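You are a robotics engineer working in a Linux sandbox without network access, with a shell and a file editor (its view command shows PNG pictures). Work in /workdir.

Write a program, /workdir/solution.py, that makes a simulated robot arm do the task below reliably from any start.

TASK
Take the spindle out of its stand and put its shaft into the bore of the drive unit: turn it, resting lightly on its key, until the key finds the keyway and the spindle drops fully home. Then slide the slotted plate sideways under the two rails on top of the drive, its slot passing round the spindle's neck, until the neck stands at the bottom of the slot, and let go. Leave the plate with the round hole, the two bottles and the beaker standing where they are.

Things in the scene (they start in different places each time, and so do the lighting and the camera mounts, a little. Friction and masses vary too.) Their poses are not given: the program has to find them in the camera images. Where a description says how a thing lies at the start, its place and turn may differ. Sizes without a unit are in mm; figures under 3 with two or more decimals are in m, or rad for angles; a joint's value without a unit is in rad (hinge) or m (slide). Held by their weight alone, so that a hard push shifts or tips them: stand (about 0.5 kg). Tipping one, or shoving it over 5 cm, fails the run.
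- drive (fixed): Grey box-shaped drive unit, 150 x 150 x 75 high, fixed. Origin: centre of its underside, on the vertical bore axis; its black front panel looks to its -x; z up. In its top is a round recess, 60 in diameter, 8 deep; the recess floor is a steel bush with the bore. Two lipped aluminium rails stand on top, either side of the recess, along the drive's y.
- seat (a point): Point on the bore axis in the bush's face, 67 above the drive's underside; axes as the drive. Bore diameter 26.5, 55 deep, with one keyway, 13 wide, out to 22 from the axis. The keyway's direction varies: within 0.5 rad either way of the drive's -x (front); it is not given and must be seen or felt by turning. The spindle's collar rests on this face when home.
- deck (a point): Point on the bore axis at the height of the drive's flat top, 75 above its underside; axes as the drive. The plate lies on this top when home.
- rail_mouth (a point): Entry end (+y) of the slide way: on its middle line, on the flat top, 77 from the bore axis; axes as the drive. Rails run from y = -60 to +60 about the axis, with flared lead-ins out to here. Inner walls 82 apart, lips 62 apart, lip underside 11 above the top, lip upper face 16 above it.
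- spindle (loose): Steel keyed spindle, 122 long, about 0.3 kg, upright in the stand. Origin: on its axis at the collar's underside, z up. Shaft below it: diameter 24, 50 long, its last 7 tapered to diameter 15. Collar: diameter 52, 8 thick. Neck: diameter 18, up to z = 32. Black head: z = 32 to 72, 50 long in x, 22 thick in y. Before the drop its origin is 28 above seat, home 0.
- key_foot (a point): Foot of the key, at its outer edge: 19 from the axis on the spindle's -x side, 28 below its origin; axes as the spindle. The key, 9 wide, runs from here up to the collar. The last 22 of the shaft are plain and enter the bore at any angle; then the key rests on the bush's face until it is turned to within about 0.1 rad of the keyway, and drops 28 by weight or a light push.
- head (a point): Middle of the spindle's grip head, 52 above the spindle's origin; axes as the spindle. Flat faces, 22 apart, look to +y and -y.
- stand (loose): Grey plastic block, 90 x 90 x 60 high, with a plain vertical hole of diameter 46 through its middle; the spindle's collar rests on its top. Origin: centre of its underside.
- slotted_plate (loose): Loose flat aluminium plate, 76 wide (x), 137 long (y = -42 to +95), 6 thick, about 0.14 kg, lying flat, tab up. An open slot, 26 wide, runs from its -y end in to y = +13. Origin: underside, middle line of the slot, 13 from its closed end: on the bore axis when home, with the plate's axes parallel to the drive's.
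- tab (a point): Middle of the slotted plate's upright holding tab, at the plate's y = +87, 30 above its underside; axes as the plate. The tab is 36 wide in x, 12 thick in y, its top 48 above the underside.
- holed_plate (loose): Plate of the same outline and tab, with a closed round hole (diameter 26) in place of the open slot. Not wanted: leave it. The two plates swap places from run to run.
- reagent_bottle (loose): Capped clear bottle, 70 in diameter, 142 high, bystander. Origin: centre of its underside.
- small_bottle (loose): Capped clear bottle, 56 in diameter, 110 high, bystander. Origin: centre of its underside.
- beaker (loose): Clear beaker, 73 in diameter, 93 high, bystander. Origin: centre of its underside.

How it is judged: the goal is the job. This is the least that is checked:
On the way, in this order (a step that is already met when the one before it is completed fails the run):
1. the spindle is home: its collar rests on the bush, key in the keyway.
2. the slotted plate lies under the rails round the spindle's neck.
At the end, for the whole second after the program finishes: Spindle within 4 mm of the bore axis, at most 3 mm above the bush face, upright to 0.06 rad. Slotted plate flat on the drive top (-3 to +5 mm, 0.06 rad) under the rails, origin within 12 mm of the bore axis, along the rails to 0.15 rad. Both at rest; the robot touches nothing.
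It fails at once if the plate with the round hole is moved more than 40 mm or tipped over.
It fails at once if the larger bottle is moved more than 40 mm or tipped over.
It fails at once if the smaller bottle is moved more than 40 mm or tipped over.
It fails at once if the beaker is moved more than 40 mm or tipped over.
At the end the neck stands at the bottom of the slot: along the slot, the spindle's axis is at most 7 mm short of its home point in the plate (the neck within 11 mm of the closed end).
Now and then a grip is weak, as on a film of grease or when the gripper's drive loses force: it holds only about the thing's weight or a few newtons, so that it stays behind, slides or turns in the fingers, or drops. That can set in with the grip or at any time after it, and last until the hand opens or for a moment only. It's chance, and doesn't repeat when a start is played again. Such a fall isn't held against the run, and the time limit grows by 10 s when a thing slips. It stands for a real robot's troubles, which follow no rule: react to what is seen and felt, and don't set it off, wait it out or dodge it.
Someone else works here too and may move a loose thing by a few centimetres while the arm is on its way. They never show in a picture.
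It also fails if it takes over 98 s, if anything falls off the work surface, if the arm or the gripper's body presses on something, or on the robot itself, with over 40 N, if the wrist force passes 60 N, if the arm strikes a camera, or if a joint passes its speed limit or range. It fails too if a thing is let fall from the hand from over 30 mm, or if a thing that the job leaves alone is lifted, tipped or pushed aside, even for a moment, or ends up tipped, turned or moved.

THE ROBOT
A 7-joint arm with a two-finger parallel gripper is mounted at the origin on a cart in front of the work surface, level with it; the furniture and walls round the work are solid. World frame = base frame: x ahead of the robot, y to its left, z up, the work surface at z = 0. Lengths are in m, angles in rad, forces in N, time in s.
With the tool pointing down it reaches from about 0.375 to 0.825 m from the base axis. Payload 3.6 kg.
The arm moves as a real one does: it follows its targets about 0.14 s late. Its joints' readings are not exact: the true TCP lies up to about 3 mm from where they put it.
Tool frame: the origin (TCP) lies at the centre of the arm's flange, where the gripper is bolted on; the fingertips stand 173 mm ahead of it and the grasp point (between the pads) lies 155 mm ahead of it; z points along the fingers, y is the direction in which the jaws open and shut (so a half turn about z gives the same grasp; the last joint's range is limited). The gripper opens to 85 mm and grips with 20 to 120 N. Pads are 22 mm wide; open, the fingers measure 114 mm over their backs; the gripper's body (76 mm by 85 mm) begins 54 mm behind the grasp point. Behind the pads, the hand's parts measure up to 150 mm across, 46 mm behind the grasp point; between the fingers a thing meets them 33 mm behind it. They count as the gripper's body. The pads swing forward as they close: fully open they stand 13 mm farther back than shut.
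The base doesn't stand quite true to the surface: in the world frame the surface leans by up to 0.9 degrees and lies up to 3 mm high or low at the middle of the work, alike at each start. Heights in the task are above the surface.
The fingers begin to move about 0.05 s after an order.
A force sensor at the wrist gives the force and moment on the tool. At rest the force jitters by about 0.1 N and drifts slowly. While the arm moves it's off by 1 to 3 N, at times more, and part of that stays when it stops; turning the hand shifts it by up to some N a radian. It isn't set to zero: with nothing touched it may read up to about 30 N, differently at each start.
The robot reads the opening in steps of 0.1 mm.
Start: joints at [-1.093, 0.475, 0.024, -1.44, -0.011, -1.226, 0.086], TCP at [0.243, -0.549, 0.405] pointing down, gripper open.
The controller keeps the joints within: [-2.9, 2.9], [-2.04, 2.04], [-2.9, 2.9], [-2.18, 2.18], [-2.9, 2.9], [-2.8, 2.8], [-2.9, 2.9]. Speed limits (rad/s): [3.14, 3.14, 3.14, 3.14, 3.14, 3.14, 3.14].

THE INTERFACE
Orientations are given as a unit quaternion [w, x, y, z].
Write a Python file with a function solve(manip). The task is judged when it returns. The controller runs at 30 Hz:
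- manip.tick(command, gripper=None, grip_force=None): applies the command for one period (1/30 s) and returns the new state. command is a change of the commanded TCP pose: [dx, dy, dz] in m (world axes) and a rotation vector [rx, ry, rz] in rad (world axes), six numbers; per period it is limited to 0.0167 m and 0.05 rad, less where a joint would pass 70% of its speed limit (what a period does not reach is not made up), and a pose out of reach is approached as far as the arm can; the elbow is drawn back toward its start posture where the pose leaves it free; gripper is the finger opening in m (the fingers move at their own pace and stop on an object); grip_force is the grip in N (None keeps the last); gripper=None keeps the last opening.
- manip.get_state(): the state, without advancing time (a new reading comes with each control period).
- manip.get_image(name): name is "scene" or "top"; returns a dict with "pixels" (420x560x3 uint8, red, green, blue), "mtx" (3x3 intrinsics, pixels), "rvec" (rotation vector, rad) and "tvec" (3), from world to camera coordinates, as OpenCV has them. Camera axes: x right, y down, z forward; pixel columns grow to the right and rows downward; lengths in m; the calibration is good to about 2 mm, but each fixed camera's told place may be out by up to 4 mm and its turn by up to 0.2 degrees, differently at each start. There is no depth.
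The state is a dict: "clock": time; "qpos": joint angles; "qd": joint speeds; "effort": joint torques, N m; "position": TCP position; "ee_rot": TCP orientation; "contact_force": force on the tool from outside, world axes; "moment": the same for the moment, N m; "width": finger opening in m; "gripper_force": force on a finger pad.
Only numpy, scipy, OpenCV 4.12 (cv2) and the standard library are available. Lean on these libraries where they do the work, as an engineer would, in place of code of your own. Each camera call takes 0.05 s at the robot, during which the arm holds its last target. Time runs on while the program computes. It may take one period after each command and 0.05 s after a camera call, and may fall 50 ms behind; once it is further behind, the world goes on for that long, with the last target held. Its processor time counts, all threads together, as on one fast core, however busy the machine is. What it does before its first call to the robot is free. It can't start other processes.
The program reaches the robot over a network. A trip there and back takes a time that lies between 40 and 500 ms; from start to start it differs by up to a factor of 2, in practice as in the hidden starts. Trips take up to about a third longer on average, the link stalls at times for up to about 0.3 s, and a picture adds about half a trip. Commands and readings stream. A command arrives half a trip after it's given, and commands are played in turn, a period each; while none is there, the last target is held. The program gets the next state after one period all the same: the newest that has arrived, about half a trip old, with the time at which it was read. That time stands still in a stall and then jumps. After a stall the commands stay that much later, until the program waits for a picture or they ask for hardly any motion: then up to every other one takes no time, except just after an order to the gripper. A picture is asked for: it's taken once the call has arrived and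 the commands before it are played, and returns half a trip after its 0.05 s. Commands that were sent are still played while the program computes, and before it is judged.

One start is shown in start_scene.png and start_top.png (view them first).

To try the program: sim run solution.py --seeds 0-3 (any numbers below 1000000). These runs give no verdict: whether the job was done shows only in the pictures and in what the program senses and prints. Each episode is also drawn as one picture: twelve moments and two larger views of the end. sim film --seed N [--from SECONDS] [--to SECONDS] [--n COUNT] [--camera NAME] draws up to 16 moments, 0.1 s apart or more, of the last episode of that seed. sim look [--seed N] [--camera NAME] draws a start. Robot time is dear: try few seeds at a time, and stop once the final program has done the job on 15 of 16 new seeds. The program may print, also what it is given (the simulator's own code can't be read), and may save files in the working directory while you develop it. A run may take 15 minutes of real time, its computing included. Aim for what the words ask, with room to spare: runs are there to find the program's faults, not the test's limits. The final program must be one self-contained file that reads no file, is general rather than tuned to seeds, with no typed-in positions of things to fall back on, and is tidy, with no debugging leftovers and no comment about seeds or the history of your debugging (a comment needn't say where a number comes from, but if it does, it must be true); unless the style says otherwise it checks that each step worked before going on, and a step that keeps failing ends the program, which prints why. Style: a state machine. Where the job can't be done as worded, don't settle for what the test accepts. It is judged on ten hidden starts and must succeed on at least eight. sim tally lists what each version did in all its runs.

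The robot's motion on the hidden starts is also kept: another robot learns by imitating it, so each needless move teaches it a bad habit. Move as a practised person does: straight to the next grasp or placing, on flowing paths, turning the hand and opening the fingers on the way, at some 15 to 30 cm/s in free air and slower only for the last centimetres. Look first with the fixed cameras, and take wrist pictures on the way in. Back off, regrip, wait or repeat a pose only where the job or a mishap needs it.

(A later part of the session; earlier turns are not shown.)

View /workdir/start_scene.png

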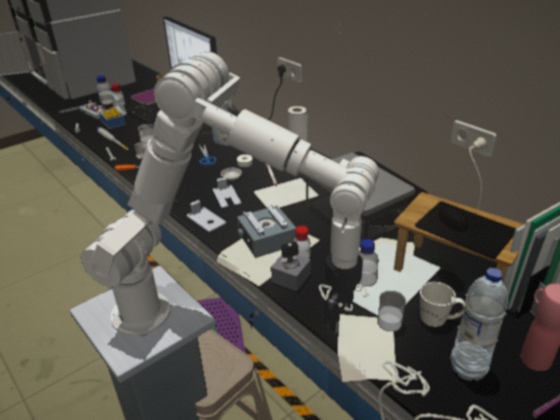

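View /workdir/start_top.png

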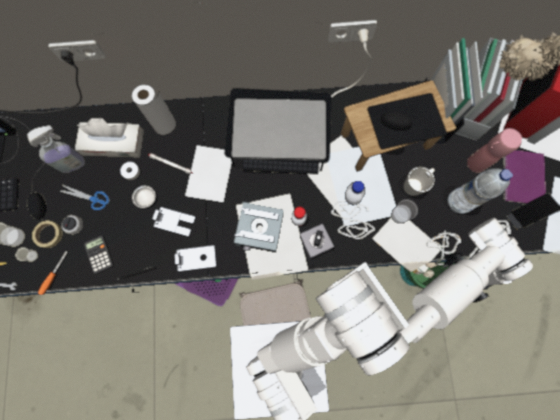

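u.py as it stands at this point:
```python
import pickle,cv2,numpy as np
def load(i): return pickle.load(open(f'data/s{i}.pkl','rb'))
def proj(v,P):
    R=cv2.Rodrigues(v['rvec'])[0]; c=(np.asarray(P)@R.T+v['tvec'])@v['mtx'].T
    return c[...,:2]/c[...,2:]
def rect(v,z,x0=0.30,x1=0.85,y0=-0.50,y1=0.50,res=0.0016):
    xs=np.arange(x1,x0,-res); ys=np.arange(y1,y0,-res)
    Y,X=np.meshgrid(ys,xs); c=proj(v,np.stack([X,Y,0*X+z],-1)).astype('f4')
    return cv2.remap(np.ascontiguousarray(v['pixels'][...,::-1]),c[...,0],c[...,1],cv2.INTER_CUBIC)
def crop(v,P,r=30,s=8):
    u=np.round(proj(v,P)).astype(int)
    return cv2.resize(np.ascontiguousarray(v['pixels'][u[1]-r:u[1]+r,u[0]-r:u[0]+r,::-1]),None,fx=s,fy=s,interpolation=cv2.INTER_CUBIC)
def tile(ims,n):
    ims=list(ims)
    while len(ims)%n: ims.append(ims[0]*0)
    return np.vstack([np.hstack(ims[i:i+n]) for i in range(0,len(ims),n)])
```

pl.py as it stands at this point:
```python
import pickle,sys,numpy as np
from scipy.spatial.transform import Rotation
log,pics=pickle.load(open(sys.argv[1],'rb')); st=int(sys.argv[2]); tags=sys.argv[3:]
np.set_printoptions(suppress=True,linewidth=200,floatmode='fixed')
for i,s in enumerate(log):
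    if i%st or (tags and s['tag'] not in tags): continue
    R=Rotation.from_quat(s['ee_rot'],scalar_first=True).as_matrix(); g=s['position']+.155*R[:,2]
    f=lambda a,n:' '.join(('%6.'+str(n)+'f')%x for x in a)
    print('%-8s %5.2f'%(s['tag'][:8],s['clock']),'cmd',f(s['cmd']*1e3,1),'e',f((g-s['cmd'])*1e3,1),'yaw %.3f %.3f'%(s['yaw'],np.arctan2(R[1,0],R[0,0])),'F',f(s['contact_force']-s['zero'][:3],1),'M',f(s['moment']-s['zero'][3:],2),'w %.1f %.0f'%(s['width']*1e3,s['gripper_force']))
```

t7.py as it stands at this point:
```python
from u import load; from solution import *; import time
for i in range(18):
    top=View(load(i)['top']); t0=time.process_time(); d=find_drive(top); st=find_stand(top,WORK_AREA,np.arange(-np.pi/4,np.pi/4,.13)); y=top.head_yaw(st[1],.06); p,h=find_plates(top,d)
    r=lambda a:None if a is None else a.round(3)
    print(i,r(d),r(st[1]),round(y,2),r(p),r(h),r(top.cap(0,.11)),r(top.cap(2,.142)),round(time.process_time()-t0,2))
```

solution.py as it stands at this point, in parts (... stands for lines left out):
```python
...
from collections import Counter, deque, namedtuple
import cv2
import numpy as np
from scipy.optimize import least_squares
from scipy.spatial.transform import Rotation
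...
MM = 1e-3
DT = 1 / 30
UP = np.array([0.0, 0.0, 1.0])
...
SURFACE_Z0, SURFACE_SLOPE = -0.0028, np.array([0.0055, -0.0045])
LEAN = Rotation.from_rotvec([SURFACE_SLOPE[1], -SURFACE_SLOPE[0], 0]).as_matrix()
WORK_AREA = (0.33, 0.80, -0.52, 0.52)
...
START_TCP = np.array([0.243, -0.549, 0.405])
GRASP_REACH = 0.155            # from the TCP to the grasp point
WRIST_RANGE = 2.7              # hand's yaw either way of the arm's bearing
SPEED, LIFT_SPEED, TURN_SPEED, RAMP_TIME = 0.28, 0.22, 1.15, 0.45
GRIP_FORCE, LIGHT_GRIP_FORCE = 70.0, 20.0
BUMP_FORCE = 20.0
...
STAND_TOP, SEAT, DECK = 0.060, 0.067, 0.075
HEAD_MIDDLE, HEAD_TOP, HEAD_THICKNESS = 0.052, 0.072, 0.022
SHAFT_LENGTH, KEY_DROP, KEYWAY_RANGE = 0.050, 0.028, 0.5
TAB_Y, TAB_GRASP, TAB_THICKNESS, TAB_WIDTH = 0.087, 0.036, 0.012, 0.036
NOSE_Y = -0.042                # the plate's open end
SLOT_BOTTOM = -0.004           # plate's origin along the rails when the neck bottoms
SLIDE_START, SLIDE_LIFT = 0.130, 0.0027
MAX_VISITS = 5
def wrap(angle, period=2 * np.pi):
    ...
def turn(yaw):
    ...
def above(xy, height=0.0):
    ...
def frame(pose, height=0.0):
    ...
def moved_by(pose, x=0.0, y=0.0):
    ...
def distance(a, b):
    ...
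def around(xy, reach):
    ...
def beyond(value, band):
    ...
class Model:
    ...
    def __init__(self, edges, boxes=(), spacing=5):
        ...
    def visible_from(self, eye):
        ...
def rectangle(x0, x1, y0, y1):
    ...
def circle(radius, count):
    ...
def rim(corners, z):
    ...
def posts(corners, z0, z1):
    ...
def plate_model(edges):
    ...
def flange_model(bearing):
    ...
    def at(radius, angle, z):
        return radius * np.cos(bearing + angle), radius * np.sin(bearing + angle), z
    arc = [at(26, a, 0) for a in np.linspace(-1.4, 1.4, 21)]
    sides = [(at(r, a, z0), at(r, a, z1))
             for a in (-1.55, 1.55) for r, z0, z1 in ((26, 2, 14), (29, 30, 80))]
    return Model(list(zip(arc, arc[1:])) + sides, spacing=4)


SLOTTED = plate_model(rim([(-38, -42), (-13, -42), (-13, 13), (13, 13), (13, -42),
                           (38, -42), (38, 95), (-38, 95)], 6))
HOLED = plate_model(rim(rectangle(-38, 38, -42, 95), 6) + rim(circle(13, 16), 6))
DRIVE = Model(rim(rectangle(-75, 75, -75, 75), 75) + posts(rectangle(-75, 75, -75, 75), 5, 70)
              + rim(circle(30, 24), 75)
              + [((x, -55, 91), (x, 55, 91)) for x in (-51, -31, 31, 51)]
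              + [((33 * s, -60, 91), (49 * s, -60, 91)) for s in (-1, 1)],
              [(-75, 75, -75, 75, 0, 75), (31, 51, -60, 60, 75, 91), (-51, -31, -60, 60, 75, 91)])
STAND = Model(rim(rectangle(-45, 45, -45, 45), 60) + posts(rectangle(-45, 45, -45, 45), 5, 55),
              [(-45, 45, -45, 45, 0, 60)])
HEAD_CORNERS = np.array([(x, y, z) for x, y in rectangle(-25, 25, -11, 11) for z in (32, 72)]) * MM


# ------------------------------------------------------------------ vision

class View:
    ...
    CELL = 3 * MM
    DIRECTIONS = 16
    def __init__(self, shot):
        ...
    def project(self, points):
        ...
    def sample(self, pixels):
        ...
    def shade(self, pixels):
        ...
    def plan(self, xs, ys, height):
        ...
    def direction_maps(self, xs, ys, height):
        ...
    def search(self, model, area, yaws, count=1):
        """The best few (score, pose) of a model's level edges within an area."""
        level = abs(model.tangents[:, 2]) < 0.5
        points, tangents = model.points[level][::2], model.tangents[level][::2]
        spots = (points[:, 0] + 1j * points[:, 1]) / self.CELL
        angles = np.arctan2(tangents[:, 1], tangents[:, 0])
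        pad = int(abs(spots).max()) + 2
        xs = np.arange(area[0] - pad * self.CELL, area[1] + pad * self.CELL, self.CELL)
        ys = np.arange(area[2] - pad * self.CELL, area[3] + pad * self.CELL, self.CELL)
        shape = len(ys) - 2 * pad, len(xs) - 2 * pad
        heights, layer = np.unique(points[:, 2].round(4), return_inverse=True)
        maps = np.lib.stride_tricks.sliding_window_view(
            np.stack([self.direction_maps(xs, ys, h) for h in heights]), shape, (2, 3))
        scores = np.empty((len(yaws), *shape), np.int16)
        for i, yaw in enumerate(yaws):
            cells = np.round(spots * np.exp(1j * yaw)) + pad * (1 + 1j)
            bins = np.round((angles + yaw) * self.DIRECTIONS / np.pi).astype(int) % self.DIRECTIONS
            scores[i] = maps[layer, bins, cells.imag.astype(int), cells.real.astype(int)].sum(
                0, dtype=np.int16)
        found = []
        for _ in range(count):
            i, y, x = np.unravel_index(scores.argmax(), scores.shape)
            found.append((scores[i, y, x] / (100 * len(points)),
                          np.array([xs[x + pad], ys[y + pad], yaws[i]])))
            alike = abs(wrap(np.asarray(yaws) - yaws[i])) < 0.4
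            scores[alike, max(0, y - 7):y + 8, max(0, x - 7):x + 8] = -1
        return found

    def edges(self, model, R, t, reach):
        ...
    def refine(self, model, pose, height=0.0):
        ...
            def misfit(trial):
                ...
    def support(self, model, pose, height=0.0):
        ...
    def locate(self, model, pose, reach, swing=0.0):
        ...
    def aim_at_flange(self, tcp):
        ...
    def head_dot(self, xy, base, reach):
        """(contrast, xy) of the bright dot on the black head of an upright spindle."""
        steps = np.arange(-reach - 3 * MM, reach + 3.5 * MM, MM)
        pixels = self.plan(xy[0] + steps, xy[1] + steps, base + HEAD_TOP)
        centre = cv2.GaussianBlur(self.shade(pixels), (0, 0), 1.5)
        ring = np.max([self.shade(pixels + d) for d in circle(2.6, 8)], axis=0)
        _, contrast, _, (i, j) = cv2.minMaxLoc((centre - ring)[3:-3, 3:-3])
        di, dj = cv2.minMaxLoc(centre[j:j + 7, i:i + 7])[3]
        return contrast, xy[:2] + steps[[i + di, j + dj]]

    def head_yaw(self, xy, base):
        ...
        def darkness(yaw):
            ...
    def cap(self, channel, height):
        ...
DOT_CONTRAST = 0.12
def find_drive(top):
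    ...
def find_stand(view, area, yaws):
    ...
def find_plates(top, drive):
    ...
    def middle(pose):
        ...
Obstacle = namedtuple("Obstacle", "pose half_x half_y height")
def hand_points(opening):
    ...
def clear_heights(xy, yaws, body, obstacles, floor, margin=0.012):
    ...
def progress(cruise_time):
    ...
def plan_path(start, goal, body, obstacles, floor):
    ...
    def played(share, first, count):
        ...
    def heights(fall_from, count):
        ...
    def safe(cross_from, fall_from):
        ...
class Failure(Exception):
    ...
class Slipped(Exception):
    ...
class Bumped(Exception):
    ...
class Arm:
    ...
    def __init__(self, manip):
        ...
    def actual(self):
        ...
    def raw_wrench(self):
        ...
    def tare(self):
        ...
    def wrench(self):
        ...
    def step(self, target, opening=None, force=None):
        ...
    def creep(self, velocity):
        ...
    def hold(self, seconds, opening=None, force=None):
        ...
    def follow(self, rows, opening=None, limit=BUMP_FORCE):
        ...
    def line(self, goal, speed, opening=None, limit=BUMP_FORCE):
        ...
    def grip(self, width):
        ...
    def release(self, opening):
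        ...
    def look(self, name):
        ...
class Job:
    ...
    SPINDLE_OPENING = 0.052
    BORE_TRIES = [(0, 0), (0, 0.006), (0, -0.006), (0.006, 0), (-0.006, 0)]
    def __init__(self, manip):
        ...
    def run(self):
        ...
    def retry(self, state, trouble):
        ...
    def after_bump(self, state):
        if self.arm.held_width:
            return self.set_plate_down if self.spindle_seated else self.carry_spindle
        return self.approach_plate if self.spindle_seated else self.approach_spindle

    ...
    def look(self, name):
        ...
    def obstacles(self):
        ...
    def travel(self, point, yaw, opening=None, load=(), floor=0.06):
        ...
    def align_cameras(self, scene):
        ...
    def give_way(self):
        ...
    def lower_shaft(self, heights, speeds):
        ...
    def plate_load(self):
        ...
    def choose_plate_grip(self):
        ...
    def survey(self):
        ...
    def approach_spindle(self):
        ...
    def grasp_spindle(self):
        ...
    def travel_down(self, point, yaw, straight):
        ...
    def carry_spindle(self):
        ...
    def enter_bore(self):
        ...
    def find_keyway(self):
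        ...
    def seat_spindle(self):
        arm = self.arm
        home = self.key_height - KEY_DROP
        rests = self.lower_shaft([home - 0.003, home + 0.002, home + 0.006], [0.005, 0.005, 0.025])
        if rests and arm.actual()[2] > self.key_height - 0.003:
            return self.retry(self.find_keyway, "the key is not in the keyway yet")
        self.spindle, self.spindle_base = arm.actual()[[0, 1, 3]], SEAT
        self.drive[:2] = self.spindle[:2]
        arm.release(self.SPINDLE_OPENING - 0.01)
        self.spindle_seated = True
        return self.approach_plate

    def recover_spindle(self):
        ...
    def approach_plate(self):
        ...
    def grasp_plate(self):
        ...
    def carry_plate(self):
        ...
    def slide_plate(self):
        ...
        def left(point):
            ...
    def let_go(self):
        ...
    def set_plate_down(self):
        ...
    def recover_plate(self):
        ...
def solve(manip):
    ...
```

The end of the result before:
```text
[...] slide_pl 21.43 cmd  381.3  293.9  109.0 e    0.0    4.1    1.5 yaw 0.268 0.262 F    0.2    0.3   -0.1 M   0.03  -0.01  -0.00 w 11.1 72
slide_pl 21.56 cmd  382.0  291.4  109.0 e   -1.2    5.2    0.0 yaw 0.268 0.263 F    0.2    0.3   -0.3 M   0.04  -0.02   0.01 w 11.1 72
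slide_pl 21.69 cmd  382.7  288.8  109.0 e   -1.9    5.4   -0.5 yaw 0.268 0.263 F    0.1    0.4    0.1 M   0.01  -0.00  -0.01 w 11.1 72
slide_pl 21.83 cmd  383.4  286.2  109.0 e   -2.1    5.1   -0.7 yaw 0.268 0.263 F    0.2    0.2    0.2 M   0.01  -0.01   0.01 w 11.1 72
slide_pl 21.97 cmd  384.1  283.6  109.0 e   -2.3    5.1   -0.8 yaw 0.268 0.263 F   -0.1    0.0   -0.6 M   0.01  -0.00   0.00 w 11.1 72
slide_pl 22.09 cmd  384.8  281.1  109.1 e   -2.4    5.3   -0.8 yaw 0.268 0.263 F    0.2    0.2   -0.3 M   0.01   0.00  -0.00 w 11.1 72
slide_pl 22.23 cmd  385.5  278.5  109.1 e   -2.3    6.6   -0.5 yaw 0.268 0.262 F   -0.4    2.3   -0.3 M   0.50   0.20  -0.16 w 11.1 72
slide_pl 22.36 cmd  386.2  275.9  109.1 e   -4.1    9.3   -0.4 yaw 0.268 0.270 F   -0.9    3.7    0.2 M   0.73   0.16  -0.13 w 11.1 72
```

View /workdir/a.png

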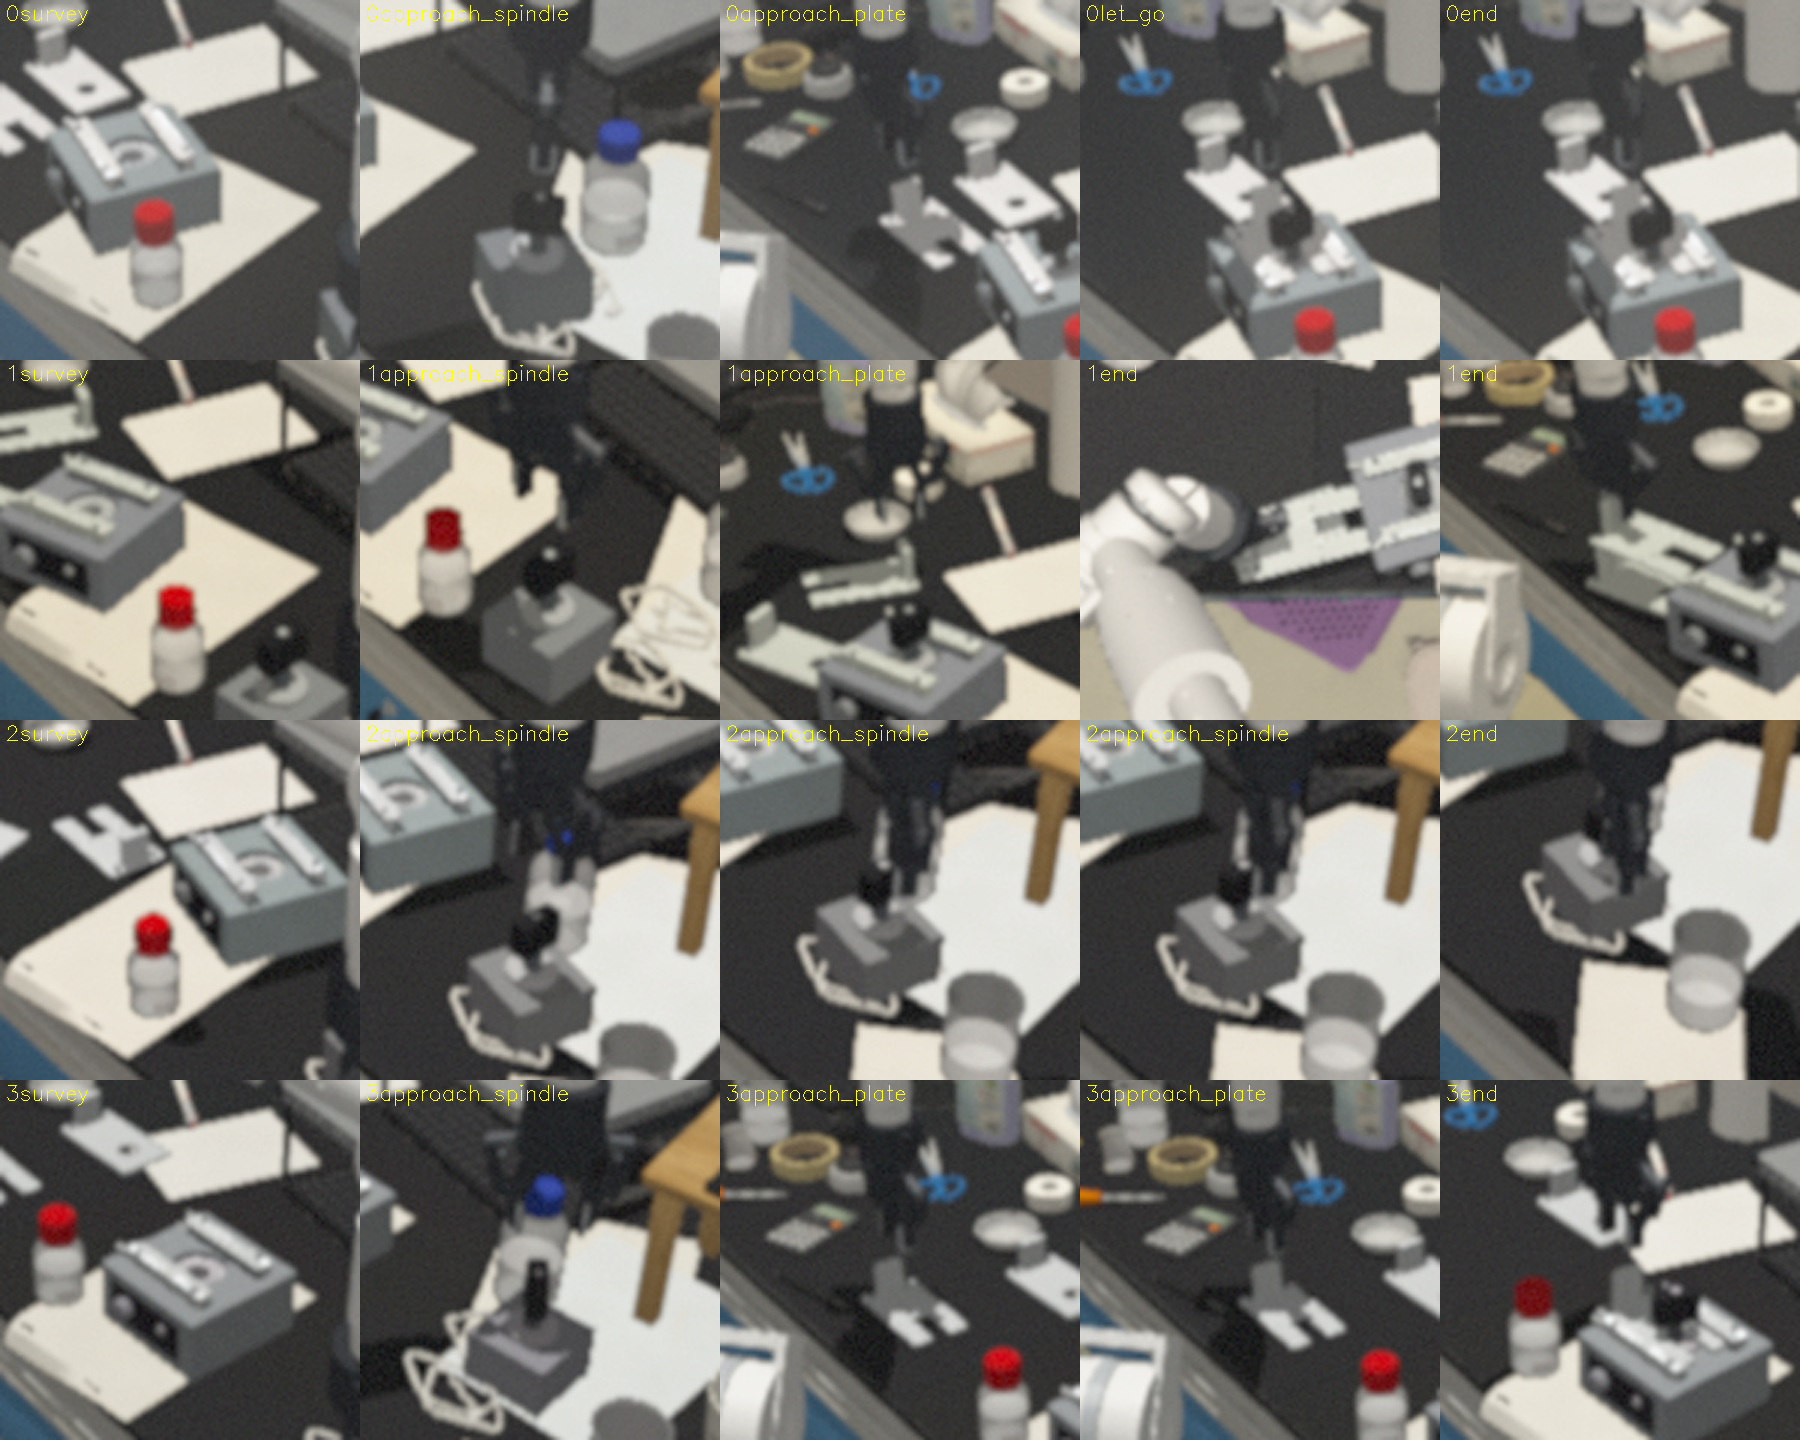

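```bash
cd /workdir; cat > t9.py <<'E'
from u import load; from solution import *; import pickle,copy
np.set_printoptions(suppress=True,linewidth=200,precision=1)
D=[]
for i in range(18):
    d=load(i); top=View(d['top']); sc=View(d['scene']); dr=find_drive(top); p,h=find_plates(top,dr)
    a=sc.locate(DRIVE,dr,.018)[1]-dr; c=sc.locate(SLOTTED,p+a*[1,1,0],.009)[1]-p-a*[1,1,0]
    sc.aim_at_flange(np.array([0.2449,-0.5471,0.4030])); b=sc.locate(DRIVE,dr,.02)[1]-dr
    D.append(np.r_[a,b,c]*1e3)
print(np.array(D)); print(np.mean(D,0),np.std(D,0))
for k in range(4):
    log,pics=pickle.load(open(f'logs/L{k}.pkl','rb'))
    top=View(pics[0][1]); s0=View(pics[1][1]); s1=View(pics[2][1]); dr=find_drive(top); s1.aim_at_flange(pics[2][2]['position']); s0.R=s1.R
    seat=[s for s in log if s['tag']=='seat_spindle']
    print(k,dr*1e3,(s0.locate(DRIVE,dr,.02)[1]-dr)*1e3, seat and (seat[-1]['cmd'][:2]-dr[:2])*1e3)
    g=[s for s in log if s['tag']=='carry_plate']; e=[s for s in log if s['tag']=='slide_plate']
    if g:
        M=lambda s:Rotation.from_quat(s['ee_rot'],scalar_first=True).as_matrix()
        j=pics[3][4]; nose=above(moved_by(j['plate'],y=-.042)); loc=M(g[0]).T@(nose-g[0]['position'])
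        for s in e[20:120:20]:
            w=M(s)@loc+s['position']; print('   nose over deck',(w[2]-above(w,DECK)[2])*1e3)
E
python3 t9.py;  python3 pl.py logs/L3.pkl 6 slide_plate let_go
```

```text
[[ -0.6   4.   -6.8  -6.3  -1.   -7.6  -0.2   1.1   2.2]
 [  5.3  -2.4   6.   -0.5  -5.9   7.3  -0.4   0.3  -6.2]
 [ -4.2   6.4  -4.6  -4.3  -2.1  -6.1   0.1  -1.5 -29.9]
 [ -1.8   2.6  -6.5  -4.9  -1.2  -4.1  -0.5  -4.9   6.8]
 [ -1.9  -0.2   1.1  -0.6  -5.5  -0.4  -1.    1.1  -7.5]
 [ -0.    0.8   0.4  -5.9  -4.2   2.   -2.5  -4.  -15.5]
 [  2.    5.3  -5.3  -8.   -4.3  -3.6  -1.   -0.2   4.4]
 [ -4.4  -4.4  -0.3  -4.8  -7.   -0.2   1.6   1.6   9.8]
 [  4.6   0.9   7.2  -5.6  -6.3   4.4   1.9   0.4  -7.6]
 [ -3.7   5.8   2.5  -8.   -6.1   2.6   2.5   3.7  48.7]
 [  5.7   4.6 -16.4  -4.7  -6.2  -9.8  -2.    0.8   7.2]
 [ -1.9  -2.   -4.5   3.6  -1.5  -6.4  -2.2   0.1  19.6]
 [ -0.8  -7.   -3.   -4.4  -7.7  -3.3  -0.4  -1.8   6.5]
 [ -1.2   2.3   2.1  -4.8  -4.7  -0.2  -0.7  -3.4  11.4]
 [  2.9   2.2   7.7  -2.  -11.    6.4   0.8   1.7   8.2]
 [  4.7  -1.6 -12.1  -0.9  -1.5 -10.6   0.7   0.4 -36.6]
 [  5.7   6.6 -11.5  -1.9   0.4  -8.7   1.8  -0.1 -21.4]
 [  2.5   1.7  -3.2  -1.4  -6.2  -1.6  -2.4  -3.2  11.6]]
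[ 0.7  1.4 -2.6 -3.6 -4.6 -2.2 -0.2 -0.4  0.6] [ 3.4  3.7  6.5  2.9  2.8  5.3  1.5  2.2 18.9]
0 [ 473.7   51.2 -287.1] [-7.3 -4.2 -8.7] [-5.7  0.3]
   nose over deck 2.1665714722035876
   nose over deck 2.3542357758195576
   nose over deck 2.449897992059094
   nose over deck 2.4013107826765245
   nose over deck 2.486169918197098
1 [439.8  94.4 267.7] [-1.  -8.3  7.5] [-2.1 -6.2]
   nose over deck 2.098844946525194
2 [ 593.   -34.3 -248.6] [-6.8 -7.3 -7. ] []
3 [487.8 -51.7  54.8] [-6.7 -6.3 -1.9] [-9.1  5.1]
   nose over deck 2.3652464889250684
   nose over deck 1.6892280346051254
   nose over deck 2.4118402206782656
   nose over deck 2.424959406131161
   nose over deck 2.412161219661202
slide_pl 27.15 cmd  467.3  170.2  112.6 e    0.3    1.7   23.0 yaw 0.055 0.051 F   -0.7   -1.1   -2.3 M  -0.02   0.06  -0.01 w 10.8 71
slide_pl 27.34 cmd  467.4  167.5  112.6 e   -0.3    3.7    3.7 yaw 0.055 0.051 F   -0.3    0.4   -0.6 M   0.00   0.01  -0.00 w 10.8 71
slide_pl 27.55 cmd  467.7  163.5  112.6 e   -0.3    6.6    0.4 yaw 0.055 0.051 F   -0.4    0.7   -0.6 M   0.02   0.01  -0.00 w 10.8 71
slide_pl 27.73 cmd  467.9  159.5  112.6 e   -0.4    7.2   -0.2 yaw 0.055 0.051 F    0.3   -0.1    0.3 M   0.01   0.01  -0.00 w 10.8 71
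slide_pl 27.94 cmd  468.1  155.5  112.7 e   -0.6    6.7   -0.9 yaw 0.055 0.050 F    0.2    0.3   -0.3 M   0.01  -0.00  -0.00 w 10.8 71
slide_pl 28.13 cmd  468.3  151.5  112.7 e   -0.8    6.8   -1.5 yaw 0.055 0.050 F    0.1    0.4   -0.4 M   0.00   0.01  -0.00 w 10.8 71
slide_pl 28.32 cmd  468.5  147.5  112.7 e   -0.8    7.1   -1.7 yaw 0.055 0.050 F   -0.0    0.3    0.2 M   0.00  -0.00   0.00 w 10.8 71
slide_pl 28.54 cmd  468.8  143.5  112.7 e   -0.6    6.9   -0.8 yaw 0.055 0.050 F    0.3    0.4   -0.2 M   0.01   0.00  -0.00 w 10.8 71
slide_pl 28.73 cmd  469.0  139.5  112.7 e   -0.5    7.3   -0.5 yaw 0.055 0.050 F   -0.1    0.6    0.1 M   0.00   0.00   0.01 w 10.8 71
slide_pl 28.93 cmd  469.2  135.2  112.8 e   -0.5    7.5   -0.4 yaw 0.055 0.050 F   -0.2    0.3   -0.3 M   0.01  -0.00  -0.00 w 10.8 71
slide_pl 29.13 cmd  469.7  127.3  112.8 e   -0.7   11.4   -0.4 yaw 0.055 0.050 F   -0.2    0.5   -0.0 M   0.01   0.00   0.01 w 10.8 71
slide_pl 29.35 cmd  470.3  115.4  112.9 e   -1.1   17.5   -0.4 yaw 0.055 0.051 F    0.1    0.2    0.2 M   0.02   0.00   0.00 w 10.8 71
slide_pl 29.54 cmd  471.0  103.4  112.9 e   -1.2   20.0   -0.4 yaw 0.055 0.051 F   -0.5    0.3    0.2 M   0.01   0.00   0.00 w 10.8 71
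slide_pl 29.74 cmd  471.6   91.4  113.0 e   -1.2   20.1   -0.4 yaw 0.055 0.050 F    0.1    0.6   -0.2 M   0.01   0.00  -0.00 w 10.8 71
slide_pl 29.95 cmd  472.2   81.4  113.0 e   -1.0   17.7   -0.4 yaw 0.055 0.050 F    0.3    0.4    0.4 M   0.01  -0.00  -0.00 w 10.8 71
slide_pl 30.14 cmd  472.8   69.4  113.1 e   -1.2   19.9   -0.4 yaw 0.055 0.051 F    0.1    0.7    0.2 M   0.01   0.01   0.00 w 10.8 71
slide_pl 30.33 cmd  473.5   57.4  113.1 e   -1.2   20.7   -0.4 yaw 0.055 0.051 F   -0.4   -0.2   -0.2 M   0.01  -0.00   0.00 w 10.8 71
slide_pl 30.53 cmd  474.0   47.1  113.2 e   -1.1   19.0   -0.4 yaw 0.055 0.050 F   -0.2   -0.1   -0.3 M   0.00   0.00  -0.01 w 10.8 71
slide_pl 30.73 cmd  474.2   43.4  113.2 e   -0.7   11.3   -0.4 yaw 0.055 0.050 F    0.1    0.0    0.7 M   0.00  -0.00   0.01 w 10.8 71
slide_pl 30.89 cmd  474.3   42.1  113.2 e   -0.4    5.2   -0.4 yaw 0.055 0.050 F    0.5    0.0    0.2 M  -0.01   0.00  -0.00 w 10.8 71
slide_pl 31.12 cmd  474.4   40.9  113.2 e   -0.2    2.7   -0.3 yaw 0.055 0.050 F   -0.1    0.4   -0.0 M   0.00   0.00   0.00 w 10.8 71
slide_pl 31.35 cmd  474.5   39.7  113.2 e   -0.2    2.4   -0.3 yaw 0.055 0.051 F   -0.1    0.3   -0.2 M   0.00  -0.00   0.00 w 10.8 71
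slide_pl 31.54 cmd  474.5   38.5  113.2 e   -0.2    2.4   -0.3 yaw 0.055 0.051 F    0.0    0.5   -0.1 M   0.01   0.00  -0.00 w 10.8 71
slide_pl 31.74 cmd  474.6   37.3  113.2 e   -0.2    2.4   -0.3 yaw 0.055 0.050 F    0.2    0.4    0.2 M   0.01   0.00   0.00 w 10.8 71
slide_pl 31.93 cmd  474.7   36.1  113.2 e   -0.2    2.4   -0.3 yaw 0.055 0.050 F   -0.1    0.1   -0.3 M   0.00   0.00  -0.00 w 10.8 71
slide_pl 32.14 cmd  474.7   34.9  113.2 e   -0.2    2.4   -0.3 yaw 0.055 0.050 F   -0.2    0.3    0.2 M   0.01   0.00   0.00 w 10.8 71
slide_pl 32.35 cmd  474.8   33.7  113.3 e   -0.2    2.3   -0.3 yaw 0.055 0.050 F   -0.3    0.4   -0.0 M   0.00   0.00  -0.00 w 10.8 71
slide_pl 32.52 cmd  474.8   32.7  113.3 e   -0.2    2.3   -0.3 yaw 0.055 0.050 F   -0.3    0.3   -0.1 M  -0.01  -0.00  -0.00 w 10.8 71
slide_pl 32.74 cmd  474.9   31.5  113.3 e   -0.2    2.3   -0.3 yaw 0.055 0.050 F   -0.2    0.1   -0.1 M   0.00  -0.00   0.00 w 10.8 71
slide_pl 32.93 cmd  475.0   30.3  113.3 e   -0.3    2.8   -0.3 yaw 0.055 0.051 F   -0.2    1.6    0.2 M   0.26   0.05  -0.00 w 10.8 71
slide_pl 33.15 cmd  475.0   29.9  113.3 e   -0.4    3.2   -0.3 yaw 0.055 0.054 F   -0.1    0.6    0.1 M   0.08   0.01   0.00 w 10.8 71
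slide_pl 33.34 cmd  475.0   29.9  113.3 e   -0.3    3.0   -0.4 yaw 0.055 0.056 F   -0.4    3.1    0.8 M   0.57   0.07   0.01 w 10.8 71
let_go   33.54 cmd  474.8   32.7  113.2 e   -0.1   -0.2   -0.3 yaw 0.055 0.055 F   -0.2    3.5    0.6 M   0.66   0.06   0.02 w 10.8 71
let_go   33.75 cmd  474.8   32.7  111.3 e    0.0   -0.1    1.6 yaw 0.055 0.053 F    0.2    0.7   -0.5 M   0.20   0.02   0.01 w 10.8 71
let_go   33.94 cmd  474.8   32.7  111.1 e    0.2    0.1    1.5 yaw 0.055 0.049 F    0.2    0.4   -0.0 M   0.03  -0.03   0.01 w 10.8 71
let_go   34.14 cmd  474.8   32.7  111.1 e    0.5   -1.1    1.3 yaw 0.055 0.048 F    0.8   -4.0    1.3 M  -0.84  -0.09  -0.03 w 20.4 0
let_go   34.35 cmd  474.8   32.7  122.3 e    0.5   -3.4  -10.3 yaw 0.055 0.043 F    0.8   -3.6    1.1 M  -0.81  -0.09  -0.02 w 37.9 0
let_go   34.52 cmd  474.8   32.7  159.1 e   -0.0   -1.5  -47.4 yaw 0.055 0.047 F    0.7   -3.6    1.4 M  -0.83  -0.10  -0.03 w 37.9 0
let_go   34.75 cmd  474.8   32.7  180.1 e   -2.0    0.6  -46.9 yaw 0.055 0.051 F    0.1   -3.9    0.7 M  -0.82  -0.10  -0.02 w 37.9 0
```

```bash
cd /workdir; python3 - <<'E'
s=open('solution.py').read()
def rep(a,b):
    global s
    assert s.count(a)==1,(s.count(a),a); s=s.replace(a,b)
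rep("""        ring = np.max([self.shade(pixels + d) for d in circle(2.6, 8)], axis=0)
""","""        ring = np.max([self.shade(pixels + d) for d in circle(2.6, 8)[:5]], axis=0)
""")
rep("""STAND = Model(rim(rectangle(-45, 45, -45, 45), 60) + posts(rectangle(-45, 45, -45, 45), 5, 55),
              [(-45, 45, -45, 45, 0, 60)])""","""STAND = Model(rim(rectangle(-45, 45, -45, 45), 60) + posts(rectangle(-45, 45, -45, 45), 5, 55)
              + rim(rectangle(-45, 45, -45, 45), 0), [(-45, 45, -45, 45, 0, 60)])""")
rep("""        scores = np.empty((len(yaws), *shape), np.int16)
        for i, yaw in enumerate(yaws):
""","""        scores = np.empty((len(yaws), *shape), np.float32)
        eye = self.eye - above([xs.mean(), ys.mean()])
        for i, yaw in enumerate(yaws):
            seen = model.visible_from(eye @ turn(yaw))[level][::2]
""")
rep("""            cells = np.round(spots * np.exp(1j * yaw)) + pad * (1 + 1j)
            bins = np.round((angles + yaw) * self.DIRECTIONS / np.pi).astype(int) % self.DIRECTIONS
            scores[i] = maps[layer, bins, cells.imag.astype(int), cells.real.astype(int)].sum(
                0, dtype=np.int16)
""","""            cells = np.round(spots[seen] * np.exp(1j * yaw)) + pad * (1 + 1j)
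            bins = np.round((angles[seen] + yaw) * self.DIRECTIONS / np.pi) % self.DIRECTIONS
            votes = maps[layer[seen], bins.astype(int), cells.imag.astype(int), cells.real.astype(int)]
            scores[i] = votes.sum(0, dtype=np.int16) / np.float32(100 * seen.sum())
""")
rep("""            found.append((scores[i, y, x] / (100 * len(points)),
                          np.array([xs[x + pad], ys[y + pad], yaws[i]])))""","""            found.append((float(scores[i, y, x]), np.array([xs[x + pad], ys[y + pad], yaws[i]])))""")
open('solution.py','w').write(s)
E
cat > t10.py <<'E'
from solution import *; import pickle,glob,sys
np.set_printoptions(suppress=True,linewidth=200,precision=1)
for f in sorted(glob.glob('logs/L*.pkl')):
    log,pics=pickle.load(open(f,'rb')); top=View(pics[0][1]); s0=View(pics[1][1]); v=View(pics[2][1]); dr=find_drive(top)
    st,xy=find_stand(top,WORK_AREA,np.arange(-.785,.785,.13)); sh=(s0.locate(DRIVE,dr,.02)[1]-dr)*[1,1,0]; st=st+sh; xy=xy+sh[:2]
    o=[]
    for sc,p in v.search(STAND,around(st,.07),st[2]+np.arange(-.4,.41,.1),3):
        p=v.refine(STAND,p); o.append('%s %.2f %.2f dot %.2f'%((p-st)*1e3,sc,v.support(STAND,p),v.head_dot(xy+p[:2]-st[:2],.06,.005)[0]))
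    print(f,' | '.join(o))
    for n,im,s,tag,j in pics[3:]:
        if tag in('approach_plate','let_go') and n=='scene':
            v=View(im); print('    ',tag,[round(v.head_dot(dr+sh,b,.006)[0],2) for b in (SEAT,SEAT+KEY_DROP)])
E
python3 t10.py;  OMP_NUM_THREADS=1 python3 t7.py | cut -c1-120
```

```text
logs/L0.pkl [ 0.8 -0.1 12.4] 0.51 0.45 dot 0.47 | [   4.7   22.1 -367.6] 0.38 0.18 dot 0.03 | [  46.2   65.2 -335.5] 0.37 0.21 dot -0.04
     approach_plate [0.43, -0.21]
     let_go [0.19, -0.21]
logs/L1.pkl [ -0.3  -1.2 -25. ] 0.58 0.58 dot 0.85 | [-46.5  -7.6  62.8] 0.37 0.29 dot -0.02 | [39.1 52.  65.1] 0.37 0.25 dot 0.01
     approach_plate [0.84, 0.01]
logs/L2.pkl [ 0.5  0.3 -5.3] 0.41 0.43 dot 0.49 | [ -12.   -48.6 -124.4] 0.32 0.24 dot 0.04 | [50.5 42.7 19.6] 0.31 0.24 dot 0.03
logs/L3.pkl [-0.7  0.3 37.4] 0.67 0.54 dot 0.20 | [-52.8 -11.8 150.7] 0.54 0.33 dot -0.04 | [  1.3 -25.3 -88.3] 0.46 0.25 dot -0.01
     approach_plate [0.69, -0.1]
     approach_plate [0.69, -0.11]
     let_go [0.71, -0.12]
0 [ 0.474  0.051 -0.287] [ 0.493 -0.316] -0.81 [ 0.459  0.272 -0.058] [ 0.578  0.284 -0.118] [ 0.39  -0.091  0.   ] [ 0.
1 [0.44  0.094 0.268] [ 0.406 -0.26 ] 0.03 [ 0.526  0.374 -1.953] [0.408 0.241 0.313] [ 0.384 -0.127  0.   ] [ 0.624 -0.
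2 [ 0.593 -0.034 -0.249] [ 0.498 -0.334] -0.09 [0.554 0.228 3.078] [0.433 0.302 0.289] [ 0.402 -0.082  0.   ] [ 0.612 -0
3 [ 0.488 -0.052  0.055] [ 0.539 -0.356] 0.91 [ 0.46   0.319 -0.022] [0.633 0.282 0.013] [0.393 0.08  0.   ] [ 0.63  -0.
4 [ 0.49   0.072 -0.256] [ 0.451 -0.382] -0.69 [0.603 0.339 2.935] [ 0.426  0.302 -0.314] [ 0.369 -0.049  0.   ] [ 0.612
5 [ 0.574 -0.031 -0.129] [ 0.388 -0.195] 0.39 [0.459 0.256 2.819] [ 0.659  0.277 -0.147] [0.387 0.044 0.   ] [ 0.606 -0.
6 [ 0.553 -0.04  -0.073] [ 0.555 -0.245] 0.39 [ 0.521  0.207 -1.83 ] [0.529 0.403 0.287] [0.411 0.014 0.   ] [ 0.678 -0.
7 [ 0.582  0.052 -0.165] [ 0.519 -0.253] -0.33 [0.498 0.324 1.22 ] [ 0.606  0.258 -0.329] [ 0.393 -0.037  0.   ] [ 0.615
8 [0.491 0.046 0.169] [ 0.493 -0.359] -0.41 [0.669 0.163 0.661] [ 0.429  0.244 -0.343] [ 0.375 -0.07   0.   ] [ 0.606 -0
9 [0.527 0.03  0.165] [ 0.457 -0.366] -0.33 [0.637 0.318 0.772] [0.459 0.266 0.43 ] [ 0.402 -0.028  0.   ] [ 0.648 -0.28
10 [ 0.544 -0.134 -0.21 ] [ 0.408 -0.266] 0.27 [0.449 0.359 2.012] [0.607 0.285 0.319] [ 0.42  -0.079  0.   ] [ 0.588 -0
11 [ 0.514  0.044 -0.282] [ 0.588 -0.254] 0.27 [ 0.502  0.221 -1.308] [0.653 0.291 0.247] [ 0.387 -0.055  0.   ] [ 0.57 
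12 [ 0.535  0.128 -0.193] [ 0.557 -0.181] 0.19 [0.476 0.339 0.046] [0.62 0.29 0.24] [0.411 0.023 0.   ] [ 0.612 -0.313  
13 [ 0.503  0.046 -0.14 ] [ 0.497 -0.216] 0.11 [0.505 0.386 0.129] [ 0.396  0.256 -0.093] [ 0.414 -0.1    0.   ] [ 0.66 
14 [0.508 0.085 0.216] [ 0.539 -0.392] -0.69 [0.63  0.311 1.196] [ 0.434  0.28  -0.054] [0.378 0.053 0.   ] [ 0.615 -0.2
15 [ 0.536  0.026 -0.269] [ 0.392 -0.265] 0.59 [ 0.482  0.272 -2.246] [0.544 0.414 0.447] [ 0.378 -0.052  0.   ] [ 0.6  
16 [ 0.528 -0.056 -0.091] [ 0.461 -0.252] 0.47 [ 0.522  0.227 -2.11 ] [ 0.488  0.398 -0.012] [ 0.378 -0.106  0.   ] [ 0.
17 [ 0.469 -0.105 -0.081] [ 0.438 -0.317] -0.61 [ 0.409  0.286 -0.141] [ 0.601  0.269 -0.048] [0.405 0.068 0.   ] [ 0.61
```

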